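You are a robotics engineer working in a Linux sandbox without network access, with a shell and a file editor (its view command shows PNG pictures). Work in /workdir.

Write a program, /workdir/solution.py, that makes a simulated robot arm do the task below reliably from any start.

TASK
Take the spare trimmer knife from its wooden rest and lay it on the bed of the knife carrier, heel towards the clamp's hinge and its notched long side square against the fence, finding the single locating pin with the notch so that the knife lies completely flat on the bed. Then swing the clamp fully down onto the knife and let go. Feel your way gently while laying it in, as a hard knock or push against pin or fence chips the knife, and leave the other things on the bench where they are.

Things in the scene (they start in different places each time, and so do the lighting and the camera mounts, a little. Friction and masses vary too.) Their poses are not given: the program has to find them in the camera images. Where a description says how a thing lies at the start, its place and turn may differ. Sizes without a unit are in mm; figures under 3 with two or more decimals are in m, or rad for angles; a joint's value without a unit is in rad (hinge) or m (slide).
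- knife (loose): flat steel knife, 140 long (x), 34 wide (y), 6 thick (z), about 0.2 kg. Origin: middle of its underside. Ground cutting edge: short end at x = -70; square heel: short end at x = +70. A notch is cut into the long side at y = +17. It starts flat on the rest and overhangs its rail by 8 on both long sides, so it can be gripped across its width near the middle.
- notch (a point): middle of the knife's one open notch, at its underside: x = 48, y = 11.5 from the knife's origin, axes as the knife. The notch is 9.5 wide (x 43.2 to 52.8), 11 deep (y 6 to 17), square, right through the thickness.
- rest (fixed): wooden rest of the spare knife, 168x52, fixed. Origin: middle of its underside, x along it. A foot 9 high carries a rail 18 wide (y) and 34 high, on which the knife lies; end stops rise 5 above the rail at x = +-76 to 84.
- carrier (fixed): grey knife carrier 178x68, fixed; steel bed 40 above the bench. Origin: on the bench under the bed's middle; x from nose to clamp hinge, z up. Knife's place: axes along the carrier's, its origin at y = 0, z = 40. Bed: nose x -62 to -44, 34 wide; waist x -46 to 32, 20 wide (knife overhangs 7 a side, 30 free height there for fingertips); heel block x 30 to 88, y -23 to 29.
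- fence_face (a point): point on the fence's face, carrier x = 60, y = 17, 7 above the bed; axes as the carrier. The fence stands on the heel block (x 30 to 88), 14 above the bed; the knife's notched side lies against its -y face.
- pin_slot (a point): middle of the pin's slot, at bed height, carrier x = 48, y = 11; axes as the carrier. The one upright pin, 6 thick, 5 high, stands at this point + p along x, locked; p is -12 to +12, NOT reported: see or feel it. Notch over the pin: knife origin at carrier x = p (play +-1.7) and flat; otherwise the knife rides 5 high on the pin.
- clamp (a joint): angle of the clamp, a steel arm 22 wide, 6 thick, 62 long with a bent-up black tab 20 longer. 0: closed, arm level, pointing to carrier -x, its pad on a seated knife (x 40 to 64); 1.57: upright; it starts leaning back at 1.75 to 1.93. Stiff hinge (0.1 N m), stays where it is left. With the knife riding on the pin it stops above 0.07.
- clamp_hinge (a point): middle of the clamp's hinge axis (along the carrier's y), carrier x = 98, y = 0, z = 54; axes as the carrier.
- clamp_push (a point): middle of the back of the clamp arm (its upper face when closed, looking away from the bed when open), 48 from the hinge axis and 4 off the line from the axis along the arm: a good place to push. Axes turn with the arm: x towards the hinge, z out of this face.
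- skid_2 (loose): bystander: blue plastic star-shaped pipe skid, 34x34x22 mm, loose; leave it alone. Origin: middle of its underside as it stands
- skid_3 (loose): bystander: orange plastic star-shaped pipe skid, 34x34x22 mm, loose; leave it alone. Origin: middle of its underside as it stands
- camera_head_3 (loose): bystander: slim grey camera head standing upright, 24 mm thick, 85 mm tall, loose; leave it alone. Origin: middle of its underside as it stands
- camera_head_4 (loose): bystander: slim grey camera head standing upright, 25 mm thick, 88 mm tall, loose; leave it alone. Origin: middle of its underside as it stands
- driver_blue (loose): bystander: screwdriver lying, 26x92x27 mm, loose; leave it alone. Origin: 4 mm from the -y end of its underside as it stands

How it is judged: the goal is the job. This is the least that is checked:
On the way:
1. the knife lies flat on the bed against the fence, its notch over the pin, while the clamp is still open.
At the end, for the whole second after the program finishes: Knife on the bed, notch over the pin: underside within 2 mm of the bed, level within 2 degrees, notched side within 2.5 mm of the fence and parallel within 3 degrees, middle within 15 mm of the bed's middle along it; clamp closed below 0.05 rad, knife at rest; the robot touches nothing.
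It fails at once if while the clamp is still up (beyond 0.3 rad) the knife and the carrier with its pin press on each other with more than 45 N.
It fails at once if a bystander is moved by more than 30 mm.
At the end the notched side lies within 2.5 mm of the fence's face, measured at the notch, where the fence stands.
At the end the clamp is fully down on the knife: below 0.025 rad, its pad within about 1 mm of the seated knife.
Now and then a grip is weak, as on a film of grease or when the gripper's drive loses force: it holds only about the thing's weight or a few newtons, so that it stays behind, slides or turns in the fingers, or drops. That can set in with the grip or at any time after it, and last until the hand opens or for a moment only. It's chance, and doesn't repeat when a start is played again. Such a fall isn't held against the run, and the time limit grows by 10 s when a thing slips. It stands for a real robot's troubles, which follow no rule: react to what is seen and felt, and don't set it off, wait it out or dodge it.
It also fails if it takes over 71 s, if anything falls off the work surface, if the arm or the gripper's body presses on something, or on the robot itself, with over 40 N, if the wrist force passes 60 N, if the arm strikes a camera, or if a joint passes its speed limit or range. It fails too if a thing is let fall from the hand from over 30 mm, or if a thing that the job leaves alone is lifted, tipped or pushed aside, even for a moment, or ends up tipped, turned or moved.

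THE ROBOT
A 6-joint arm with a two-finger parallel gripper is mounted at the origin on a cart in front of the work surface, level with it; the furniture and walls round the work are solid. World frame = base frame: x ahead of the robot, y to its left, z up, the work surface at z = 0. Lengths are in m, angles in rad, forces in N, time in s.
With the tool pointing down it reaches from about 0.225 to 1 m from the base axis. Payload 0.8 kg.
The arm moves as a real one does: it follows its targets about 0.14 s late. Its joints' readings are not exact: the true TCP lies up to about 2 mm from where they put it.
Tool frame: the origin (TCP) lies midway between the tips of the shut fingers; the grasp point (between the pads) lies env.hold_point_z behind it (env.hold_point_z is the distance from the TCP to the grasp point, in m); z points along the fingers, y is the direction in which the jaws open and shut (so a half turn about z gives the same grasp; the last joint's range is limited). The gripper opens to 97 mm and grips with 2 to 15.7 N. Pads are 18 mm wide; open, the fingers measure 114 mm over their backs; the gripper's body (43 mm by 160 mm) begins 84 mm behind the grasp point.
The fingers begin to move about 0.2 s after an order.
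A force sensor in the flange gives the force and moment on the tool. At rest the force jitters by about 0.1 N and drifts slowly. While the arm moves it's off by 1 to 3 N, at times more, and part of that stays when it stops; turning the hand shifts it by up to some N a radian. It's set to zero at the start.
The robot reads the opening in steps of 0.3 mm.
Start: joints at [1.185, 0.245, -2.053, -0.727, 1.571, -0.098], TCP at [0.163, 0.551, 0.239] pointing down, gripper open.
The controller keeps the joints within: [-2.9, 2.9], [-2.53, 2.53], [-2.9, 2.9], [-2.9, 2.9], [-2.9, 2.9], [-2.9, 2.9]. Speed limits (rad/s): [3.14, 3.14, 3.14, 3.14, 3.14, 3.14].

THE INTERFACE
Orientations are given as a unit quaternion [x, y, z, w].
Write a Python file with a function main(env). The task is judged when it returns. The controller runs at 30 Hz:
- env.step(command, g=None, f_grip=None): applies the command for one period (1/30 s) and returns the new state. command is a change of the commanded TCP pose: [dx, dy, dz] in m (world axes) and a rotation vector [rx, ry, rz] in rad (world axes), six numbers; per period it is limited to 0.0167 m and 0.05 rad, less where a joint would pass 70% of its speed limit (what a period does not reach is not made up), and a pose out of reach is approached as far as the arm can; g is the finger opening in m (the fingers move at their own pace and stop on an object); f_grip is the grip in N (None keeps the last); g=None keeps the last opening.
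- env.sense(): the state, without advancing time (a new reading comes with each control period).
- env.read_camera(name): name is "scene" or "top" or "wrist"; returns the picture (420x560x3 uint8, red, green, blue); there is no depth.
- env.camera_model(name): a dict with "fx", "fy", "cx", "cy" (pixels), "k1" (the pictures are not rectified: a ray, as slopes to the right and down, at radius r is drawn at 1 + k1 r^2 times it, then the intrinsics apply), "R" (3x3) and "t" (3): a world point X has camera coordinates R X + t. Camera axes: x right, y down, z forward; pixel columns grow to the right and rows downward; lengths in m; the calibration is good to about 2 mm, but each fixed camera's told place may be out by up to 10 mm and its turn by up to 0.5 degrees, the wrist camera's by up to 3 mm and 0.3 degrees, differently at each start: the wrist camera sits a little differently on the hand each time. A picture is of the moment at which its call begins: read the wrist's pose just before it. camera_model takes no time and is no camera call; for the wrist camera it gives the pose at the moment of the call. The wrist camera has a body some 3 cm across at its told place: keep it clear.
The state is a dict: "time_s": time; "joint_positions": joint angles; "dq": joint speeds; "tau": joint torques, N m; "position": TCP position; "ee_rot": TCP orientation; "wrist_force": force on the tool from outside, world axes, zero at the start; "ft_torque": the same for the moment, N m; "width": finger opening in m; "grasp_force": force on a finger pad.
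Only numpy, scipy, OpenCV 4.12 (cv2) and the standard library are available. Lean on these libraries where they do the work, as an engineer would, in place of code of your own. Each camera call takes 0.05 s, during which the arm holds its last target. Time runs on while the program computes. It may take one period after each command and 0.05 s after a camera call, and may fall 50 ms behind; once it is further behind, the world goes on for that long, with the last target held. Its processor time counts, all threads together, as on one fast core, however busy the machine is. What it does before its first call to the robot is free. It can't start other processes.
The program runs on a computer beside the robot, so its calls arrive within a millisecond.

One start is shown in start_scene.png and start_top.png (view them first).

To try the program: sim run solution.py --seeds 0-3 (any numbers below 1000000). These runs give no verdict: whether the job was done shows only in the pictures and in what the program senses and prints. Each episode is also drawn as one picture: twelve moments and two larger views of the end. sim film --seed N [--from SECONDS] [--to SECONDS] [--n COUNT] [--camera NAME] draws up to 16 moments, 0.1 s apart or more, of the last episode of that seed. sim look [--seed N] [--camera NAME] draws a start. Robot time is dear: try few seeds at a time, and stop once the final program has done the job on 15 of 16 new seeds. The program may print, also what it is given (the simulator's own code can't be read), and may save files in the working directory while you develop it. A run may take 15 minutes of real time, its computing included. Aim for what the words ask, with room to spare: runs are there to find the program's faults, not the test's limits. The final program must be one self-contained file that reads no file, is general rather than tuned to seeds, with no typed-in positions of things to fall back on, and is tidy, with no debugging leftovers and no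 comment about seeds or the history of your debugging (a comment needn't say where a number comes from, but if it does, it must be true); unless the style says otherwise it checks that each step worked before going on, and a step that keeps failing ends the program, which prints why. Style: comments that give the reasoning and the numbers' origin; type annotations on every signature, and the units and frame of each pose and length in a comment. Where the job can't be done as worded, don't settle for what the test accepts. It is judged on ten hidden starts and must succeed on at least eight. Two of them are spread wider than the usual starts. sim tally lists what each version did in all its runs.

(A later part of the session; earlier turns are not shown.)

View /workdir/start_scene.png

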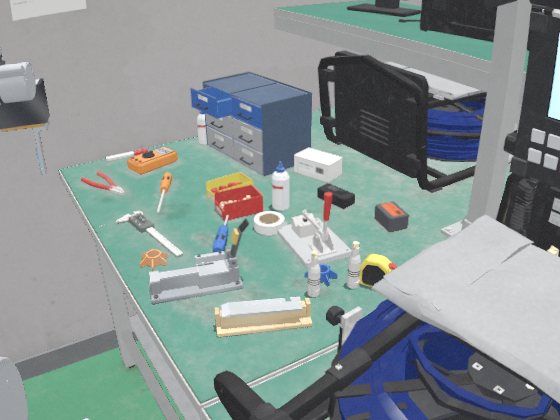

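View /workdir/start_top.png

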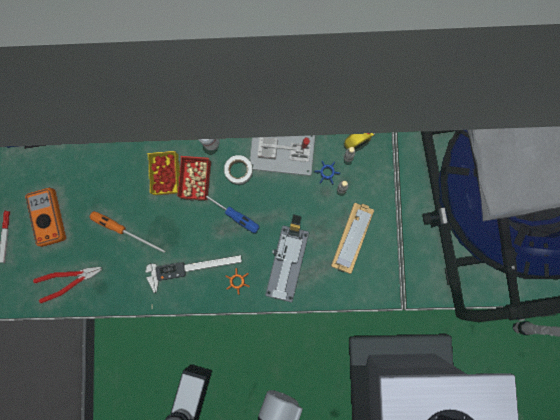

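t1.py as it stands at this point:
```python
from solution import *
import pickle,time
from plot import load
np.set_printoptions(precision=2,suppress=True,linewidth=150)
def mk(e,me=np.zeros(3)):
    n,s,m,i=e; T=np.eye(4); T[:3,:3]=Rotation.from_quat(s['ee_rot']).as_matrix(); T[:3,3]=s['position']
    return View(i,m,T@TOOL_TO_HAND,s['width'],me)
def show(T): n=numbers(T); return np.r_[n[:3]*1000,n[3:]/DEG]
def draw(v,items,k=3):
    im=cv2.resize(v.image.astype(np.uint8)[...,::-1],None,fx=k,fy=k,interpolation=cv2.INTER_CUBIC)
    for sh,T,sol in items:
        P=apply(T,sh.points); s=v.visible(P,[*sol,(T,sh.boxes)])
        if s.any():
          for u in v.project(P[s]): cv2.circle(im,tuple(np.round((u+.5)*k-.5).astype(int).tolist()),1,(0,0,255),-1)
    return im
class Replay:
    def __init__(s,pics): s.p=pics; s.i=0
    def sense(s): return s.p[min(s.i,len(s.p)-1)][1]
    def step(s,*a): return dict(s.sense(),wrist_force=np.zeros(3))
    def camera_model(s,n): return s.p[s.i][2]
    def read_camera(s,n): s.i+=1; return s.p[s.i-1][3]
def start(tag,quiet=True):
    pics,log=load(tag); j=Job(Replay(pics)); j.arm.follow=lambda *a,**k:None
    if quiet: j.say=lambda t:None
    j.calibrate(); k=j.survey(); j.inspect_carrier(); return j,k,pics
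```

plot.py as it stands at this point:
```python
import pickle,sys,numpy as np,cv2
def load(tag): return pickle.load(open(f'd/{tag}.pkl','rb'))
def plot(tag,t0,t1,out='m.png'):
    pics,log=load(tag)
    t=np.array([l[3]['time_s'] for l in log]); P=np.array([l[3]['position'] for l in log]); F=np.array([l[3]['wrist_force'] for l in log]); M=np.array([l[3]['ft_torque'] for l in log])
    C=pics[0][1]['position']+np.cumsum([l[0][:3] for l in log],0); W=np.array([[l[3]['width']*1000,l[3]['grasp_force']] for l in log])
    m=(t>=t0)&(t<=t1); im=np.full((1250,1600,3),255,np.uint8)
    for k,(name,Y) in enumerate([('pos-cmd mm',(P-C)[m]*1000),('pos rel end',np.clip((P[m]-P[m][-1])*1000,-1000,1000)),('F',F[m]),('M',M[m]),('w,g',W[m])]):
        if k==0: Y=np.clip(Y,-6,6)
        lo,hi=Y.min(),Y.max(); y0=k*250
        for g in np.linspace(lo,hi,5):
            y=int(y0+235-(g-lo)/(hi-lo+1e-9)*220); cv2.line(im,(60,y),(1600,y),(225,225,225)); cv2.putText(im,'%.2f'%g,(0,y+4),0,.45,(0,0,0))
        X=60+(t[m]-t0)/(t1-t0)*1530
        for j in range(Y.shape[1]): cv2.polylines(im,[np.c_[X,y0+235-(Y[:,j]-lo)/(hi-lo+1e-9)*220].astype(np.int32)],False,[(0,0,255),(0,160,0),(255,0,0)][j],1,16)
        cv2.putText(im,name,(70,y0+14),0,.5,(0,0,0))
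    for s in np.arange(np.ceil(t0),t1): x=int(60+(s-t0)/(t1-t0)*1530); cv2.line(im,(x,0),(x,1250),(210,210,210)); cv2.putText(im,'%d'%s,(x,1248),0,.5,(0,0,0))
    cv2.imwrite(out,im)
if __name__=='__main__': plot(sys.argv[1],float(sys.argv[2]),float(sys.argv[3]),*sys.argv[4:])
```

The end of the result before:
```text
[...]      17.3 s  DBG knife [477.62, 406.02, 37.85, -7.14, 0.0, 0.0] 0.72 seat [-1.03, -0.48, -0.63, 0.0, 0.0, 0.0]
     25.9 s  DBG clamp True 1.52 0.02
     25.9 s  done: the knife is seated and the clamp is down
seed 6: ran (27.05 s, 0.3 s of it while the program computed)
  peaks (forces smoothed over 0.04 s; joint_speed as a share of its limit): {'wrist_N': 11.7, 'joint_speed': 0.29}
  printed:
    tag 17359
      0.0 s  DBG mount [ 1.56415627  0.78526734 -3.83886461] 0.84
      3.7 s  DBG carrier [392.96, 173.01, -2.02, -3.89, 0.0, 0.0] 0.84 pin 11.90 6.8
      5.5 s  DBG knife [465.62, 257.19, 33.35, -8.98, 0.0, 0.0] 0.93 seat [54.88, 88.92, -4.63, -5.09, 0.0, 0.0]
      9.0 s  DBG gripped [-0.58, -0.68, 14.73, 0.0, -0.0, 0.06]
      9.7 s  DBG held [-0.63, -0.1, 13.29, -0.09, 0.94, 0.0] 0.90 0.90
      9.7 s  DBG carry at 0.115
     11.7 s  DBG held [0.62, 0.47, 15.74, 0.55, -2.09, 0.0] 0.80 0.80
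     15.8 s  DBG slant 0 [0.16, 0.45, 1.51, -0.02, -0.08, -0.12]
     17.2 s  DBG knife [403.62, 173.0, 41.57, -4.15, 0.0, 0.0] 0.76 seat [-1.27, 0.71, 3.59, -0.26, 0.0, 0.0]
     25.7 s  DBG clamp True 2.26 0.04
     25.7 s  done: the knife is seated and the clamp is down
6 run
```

```bash
cd /workdir; python3 kin.py 90166 12.0 16.8 m.png; python3 kin.py 85245 11.5 16.3 m2.png; cat > t6.py <<'E'
from t1 import *
ims=[]
for tag,idx,held in (('74300',5,pose(-.0004,0,.0135)),('26883',5,pose(-.001,0,.0135)),('17359',6,pose(-.0006,0,.0133)),('17359',7,None)):
    j,k,pics=start(tag); v=mk(pics[idx],j.arm.mount_error)
    T,q=fit([v],KNIFE,v.hand@held if held is not None else j.seat,(4*MM,.7*MM,3*MM,.3*DEG,2*DEG,0) if held is not None else LEVEL_SPREAD); print(show(relative(v.hand,T)),q)
    ims.append(draw(v,[(KNIFE,T,[])],4)[300:1650,980:1480])
cv2.imwrite('m3.png',np.hstack(ims))
j,k,pics=start('04794',False)
cv2.imwrite('m4.png',draw(j.overview,[(KNIFE,k,[]),(REST,j.rest,[])],3))
E
python3 t6.py
```

View /workdir/m.png

View /workdir/m2.png

View /workdir/m3.png

View /workdir/m4.png

```text
[0.4913 0.4096 0.1469 0.2469 0.0565 0.2123] 0.00031195503828135036
[0.4913 0.4096 0.1469 0.2469 0.0565 0.2123] 0.00031195503828135036
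[ 0.25 -0.06 13.76 -0.16 -3.84 -0.  ] 0.6417910447761194
[-1.06 -0.19 16.44  0.04  2.91 -0.  ] 0.7701863354037267
[ 0.63  0.46 15.67  0.55 -2.14  0.  ] 0.7885714285714286
[ -0.11  -0.55 -43.97  -0.42   0.01   0.05] 0.7611336032388664
  0.0 s  DBG mount [ 0.71 -0.1   0.75] 0.89
  2.3 s  DBG ways [0.87, 0.42]
  2.3 s  DBG ways [0.83, 0.87]
  2.3 s  DBG rest [-0.97, -1.5, 61.94, -0.21, 0.0, 0.0] 0.98
  4.2 s  DBG carrier [448.54, 191.98, -1.37, -13.83, 0.0, 0.0] 0.81 pin 7.10 4.4
```

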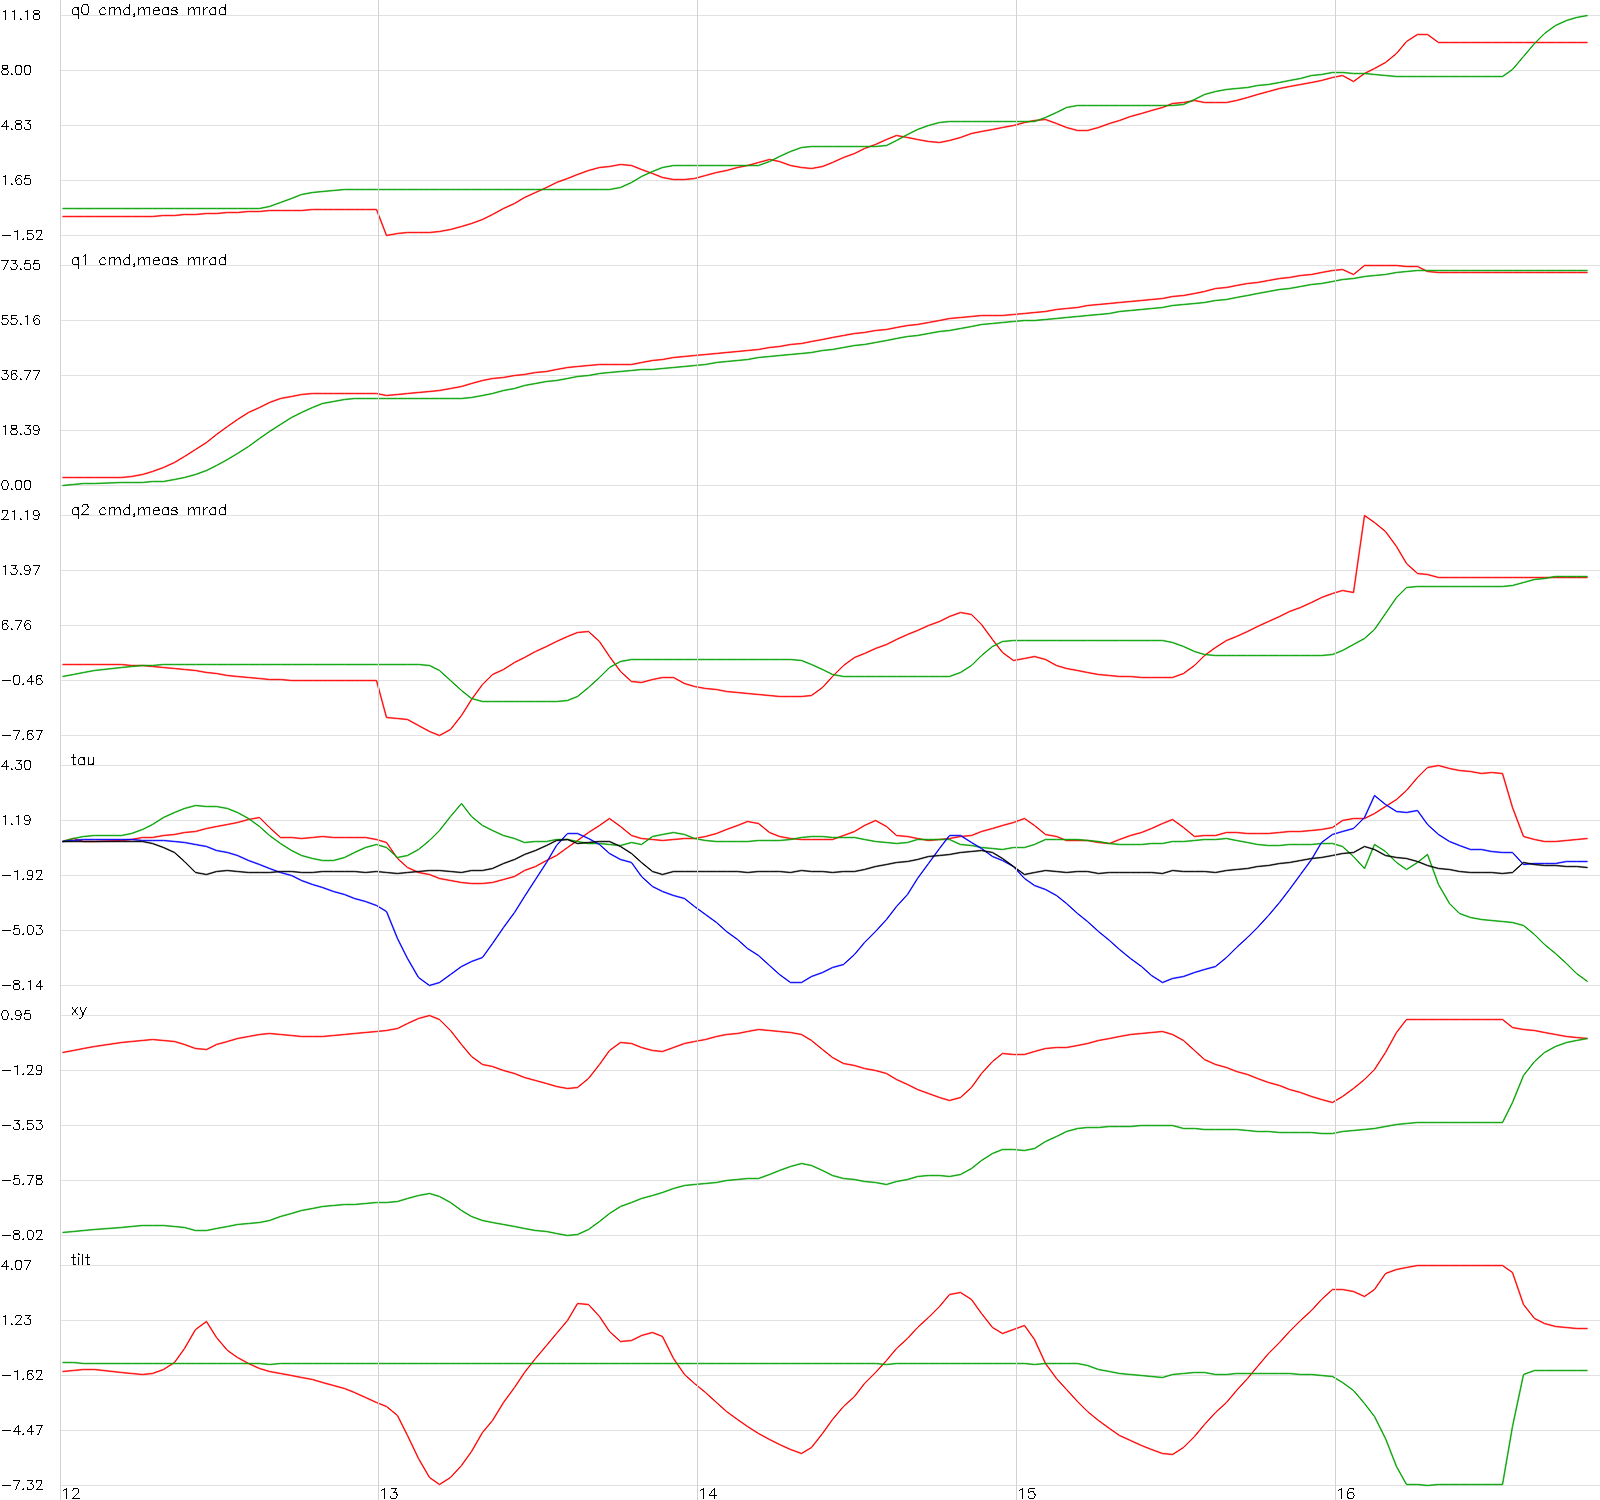

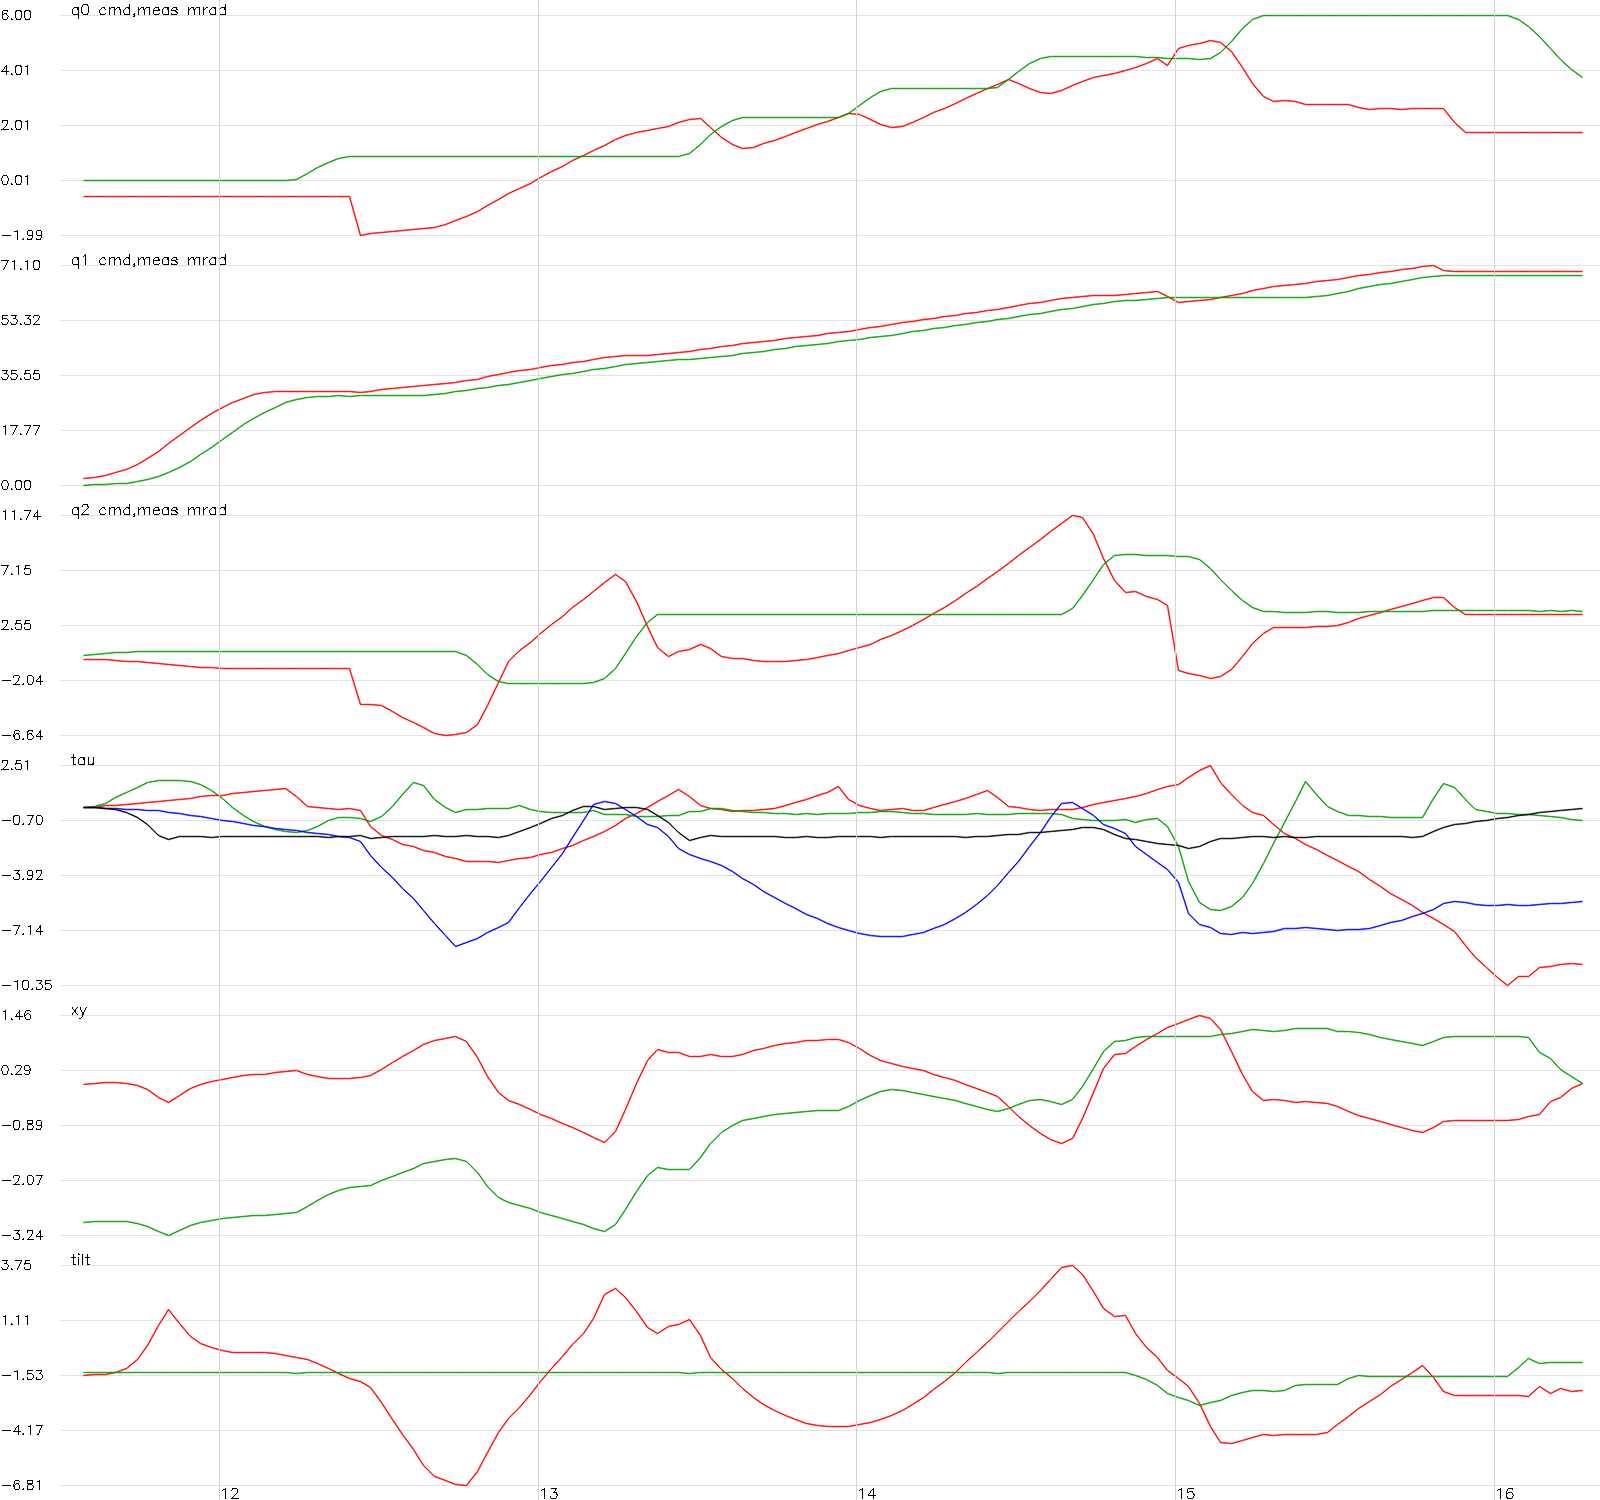

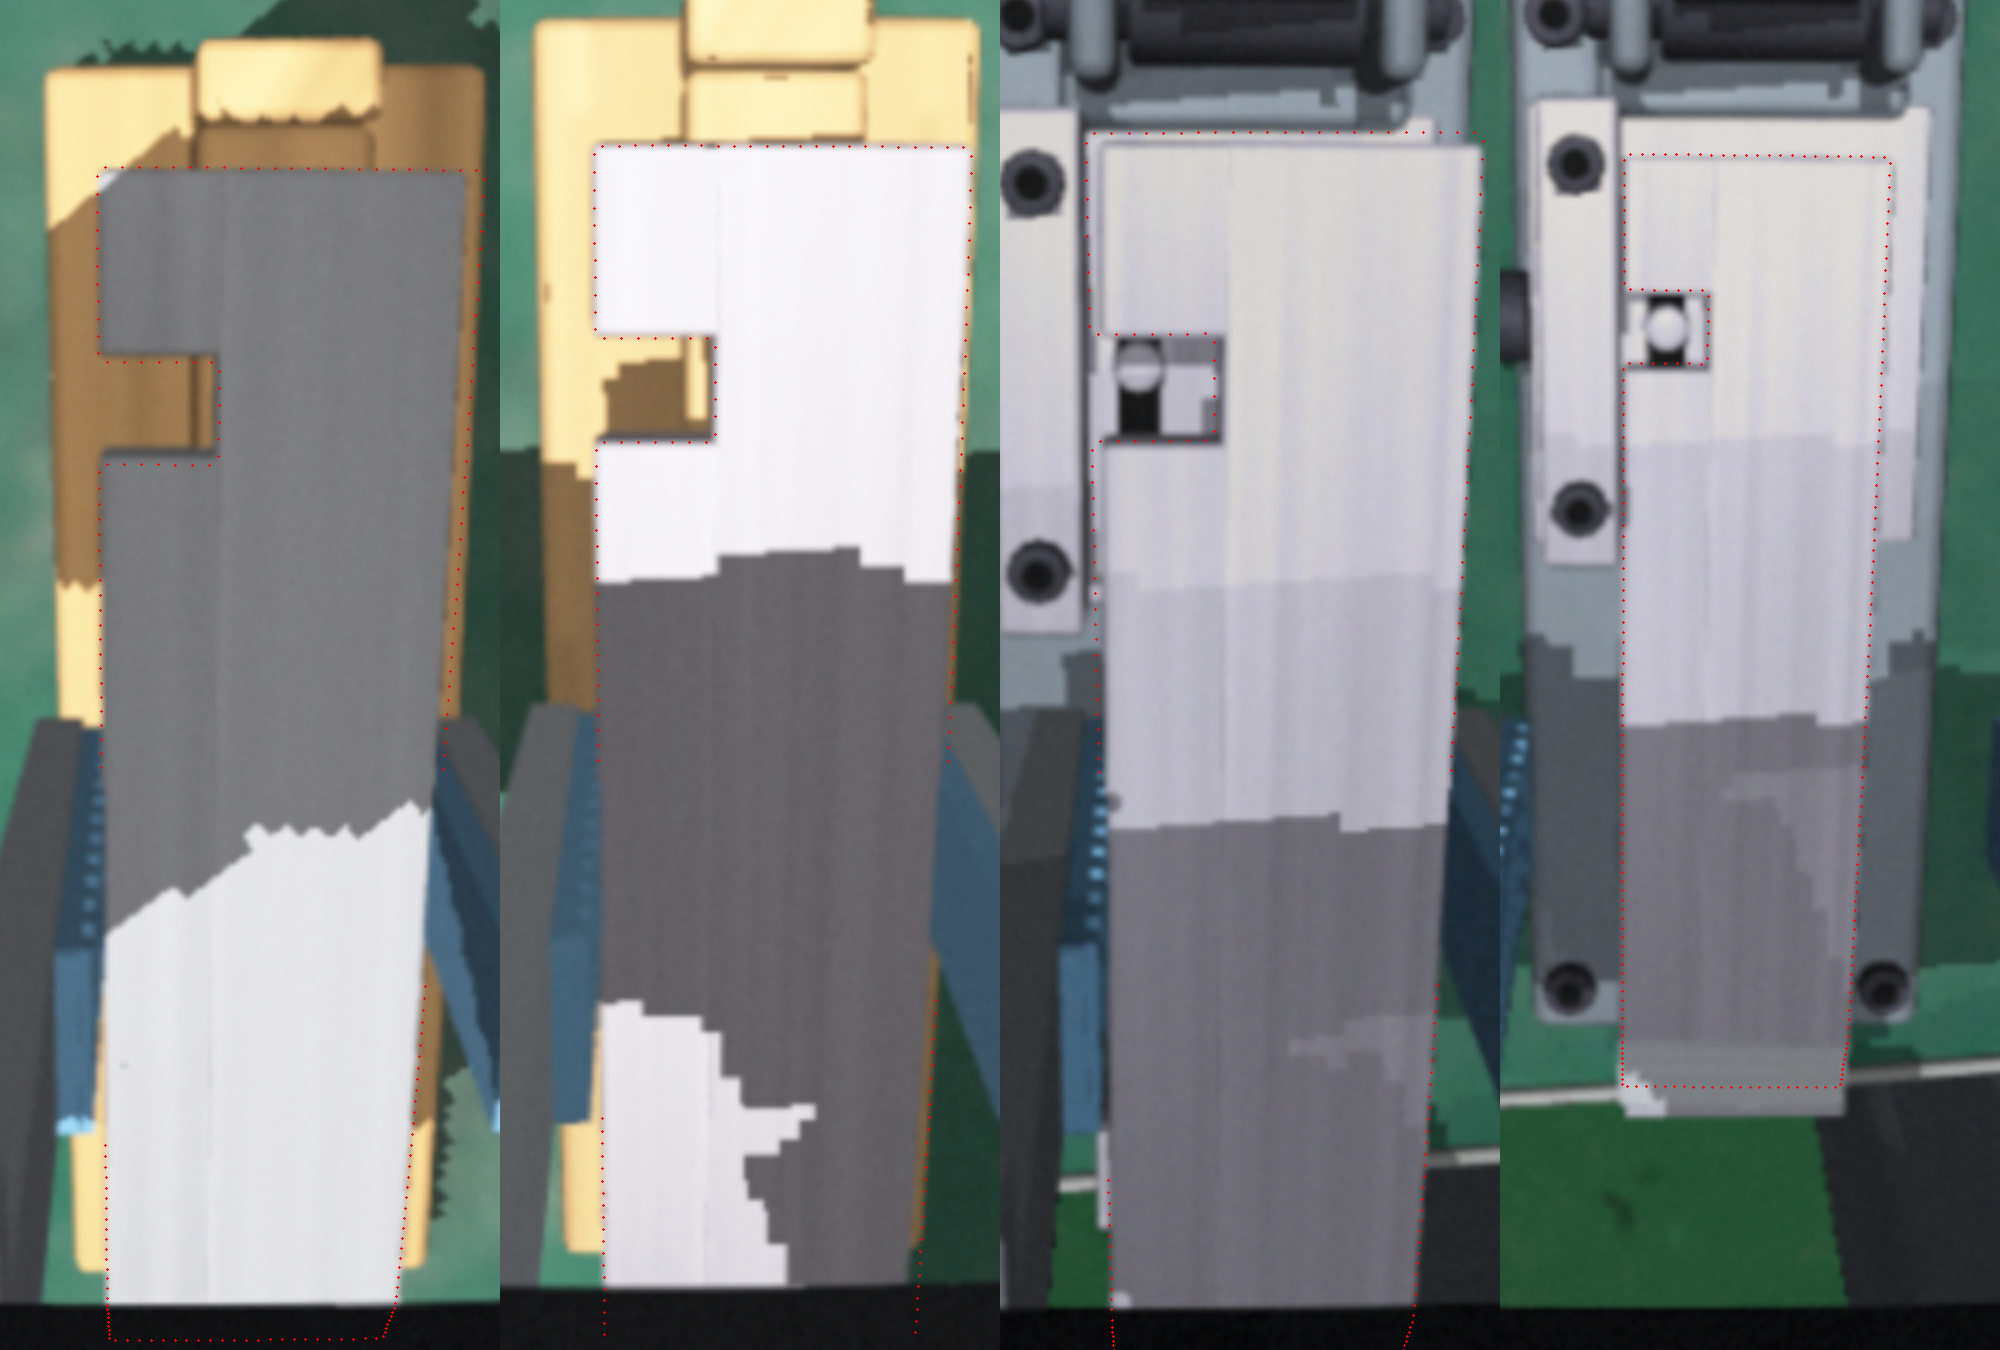

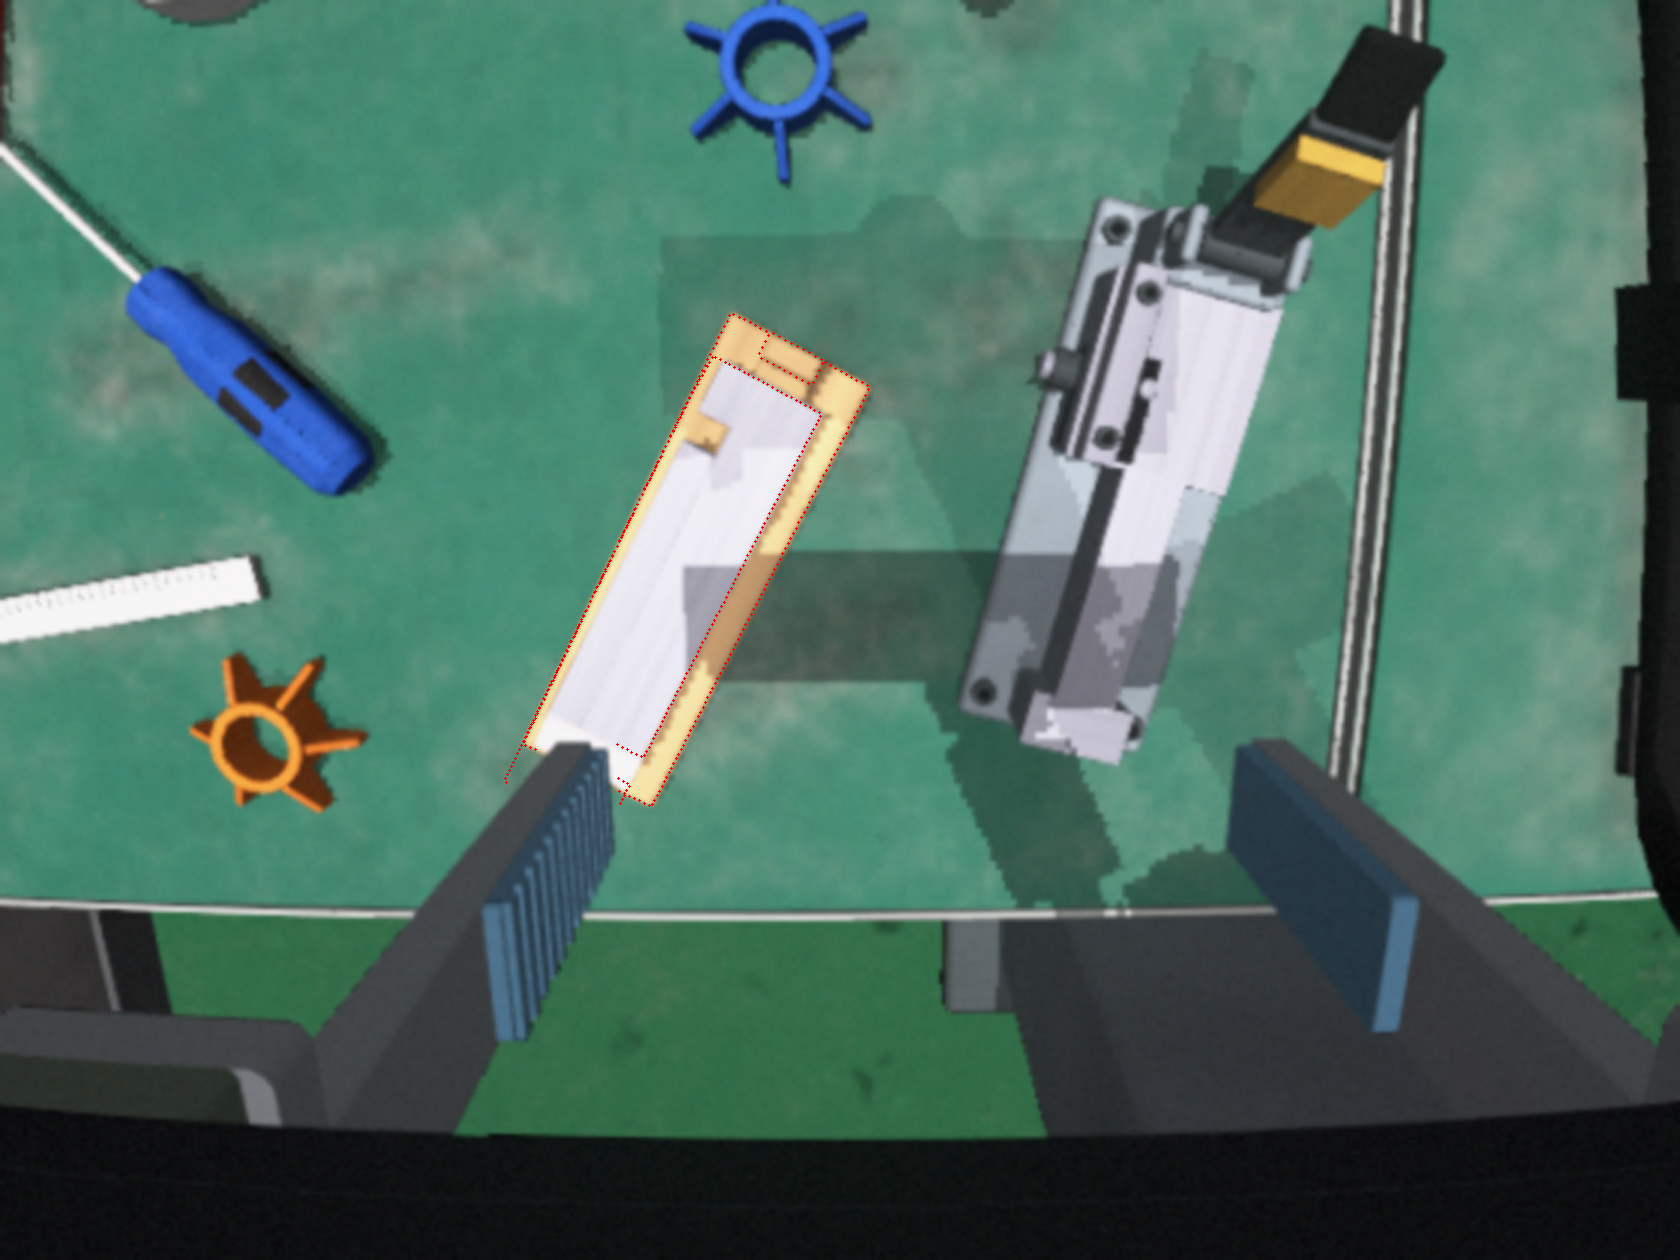

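```bash
cd /workdir; cat > t7.py <<'E'
from plot import *
np.set_printoptions(precision=2,suppress=True,linewidth=150)
for tag in ('10184','90166','74300','26883','04794','85245','17359'):
    pics,log=load(tag)
    t=np.array([l[3]['time_s'] for l in log]);P=np.array([l[3]['position'] for l in log]);C=pics[0][1]['position']+np.cumsum([l[0][:3] for l in log],0)
    E=(P-C)*1e3; tp=[p[1]['time_s'] for p in pics]; ix=[np.searchsorted(t,x+1e-3)-1 for x in tp]
    m=slice(ix[3],ix[6]); El=(P[4:]-C[:-4])*1e3
    print(tag,pics[0][1]['position']*1e3,pics[0][1]['ee_rot'][2:]*1e3,'mean',El[m].mean(0),'rest',np.mean([E[i] for i in ix[2:7]],0),*[E[i] for i in ix[2:7]])
E
python3 t7.py
```

```text
10184 [163.01 550.85 237.72] [-0.89  0.54] mean [0.54 0.55 1.27] rest [0.65 0.69 1.75] [-1.23  0.58  1.19] [1.34 0.79 2.05] [ 1.29 -0.11  2.16] [0.32 0.03 0.41] [1.52 2.17 2.97]
90166 [163.01 550.85 237.72] [-0.89  0.54] mean [-0.32  0.7   0.86] rest [0.19 0.58 1.3 ] [-0.98  0.78  1.31] [0.77 0.73 1.45] [0.79 1.   2.33] [0.47 0.4  0.61] [-0.11  0.01  0.81]
74300 [163.01 550.85 237.72] [-0.89  0.54] mean [-0.13 -0.11  0.46] rest [0.43 0.56 1.27] [-1.16  0.64  1.15] [1.39 0.53 1.92] [ 1.06 -0.06  2.01] [0.55 0.19 0.55] [0.33 1.51 0.74]
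26883 [163.01 550.85 237.72] [-0.89  0.54] mean [-0.23  0.79  0.82] rest [0.24 0.79 1.37] [-0.84  0.8   1.34] [1.16 0.91 1.56] [0.42 1.3  2.37] [0.32 0.78 0.65] [0.15 0.15 0.93]
04794 [163.01 550.85 237.72] [-0.89  0.54] mean [-1.24 -2.08 -0.69] rest [0.17 0.36 1.19] [-1.28  0.57  1.24] [1.37 0.27 1.7 ] [ 1.27 -0.19  2.16] [-0.94 -0.24  0.37] [0.44 1.41 0.47]
85245 [163.01 550.85 237.72] [-0.89  0.54] mean [-0.21  0.67  0.89] rest [0.29 0.69 1.51] [-0.99  0.57  1.42] [1.75 0.75 2.02] [0.23 1.28 2.32] [0.3  0.67 0.64] [0.16 0.18 1.18]
17359 [163.01 550.85 237.72] [-0.89  0.54] mean [ 0.27 -0.01  0.92] rest [0.61 0.56 1.65] [-1.27  0.67  1.15] [1.34 0.7  1.78] [ 1.08 -0.31  2.  ] [0.38 0.63 0.66] [1.5  1.1  2.65]
```

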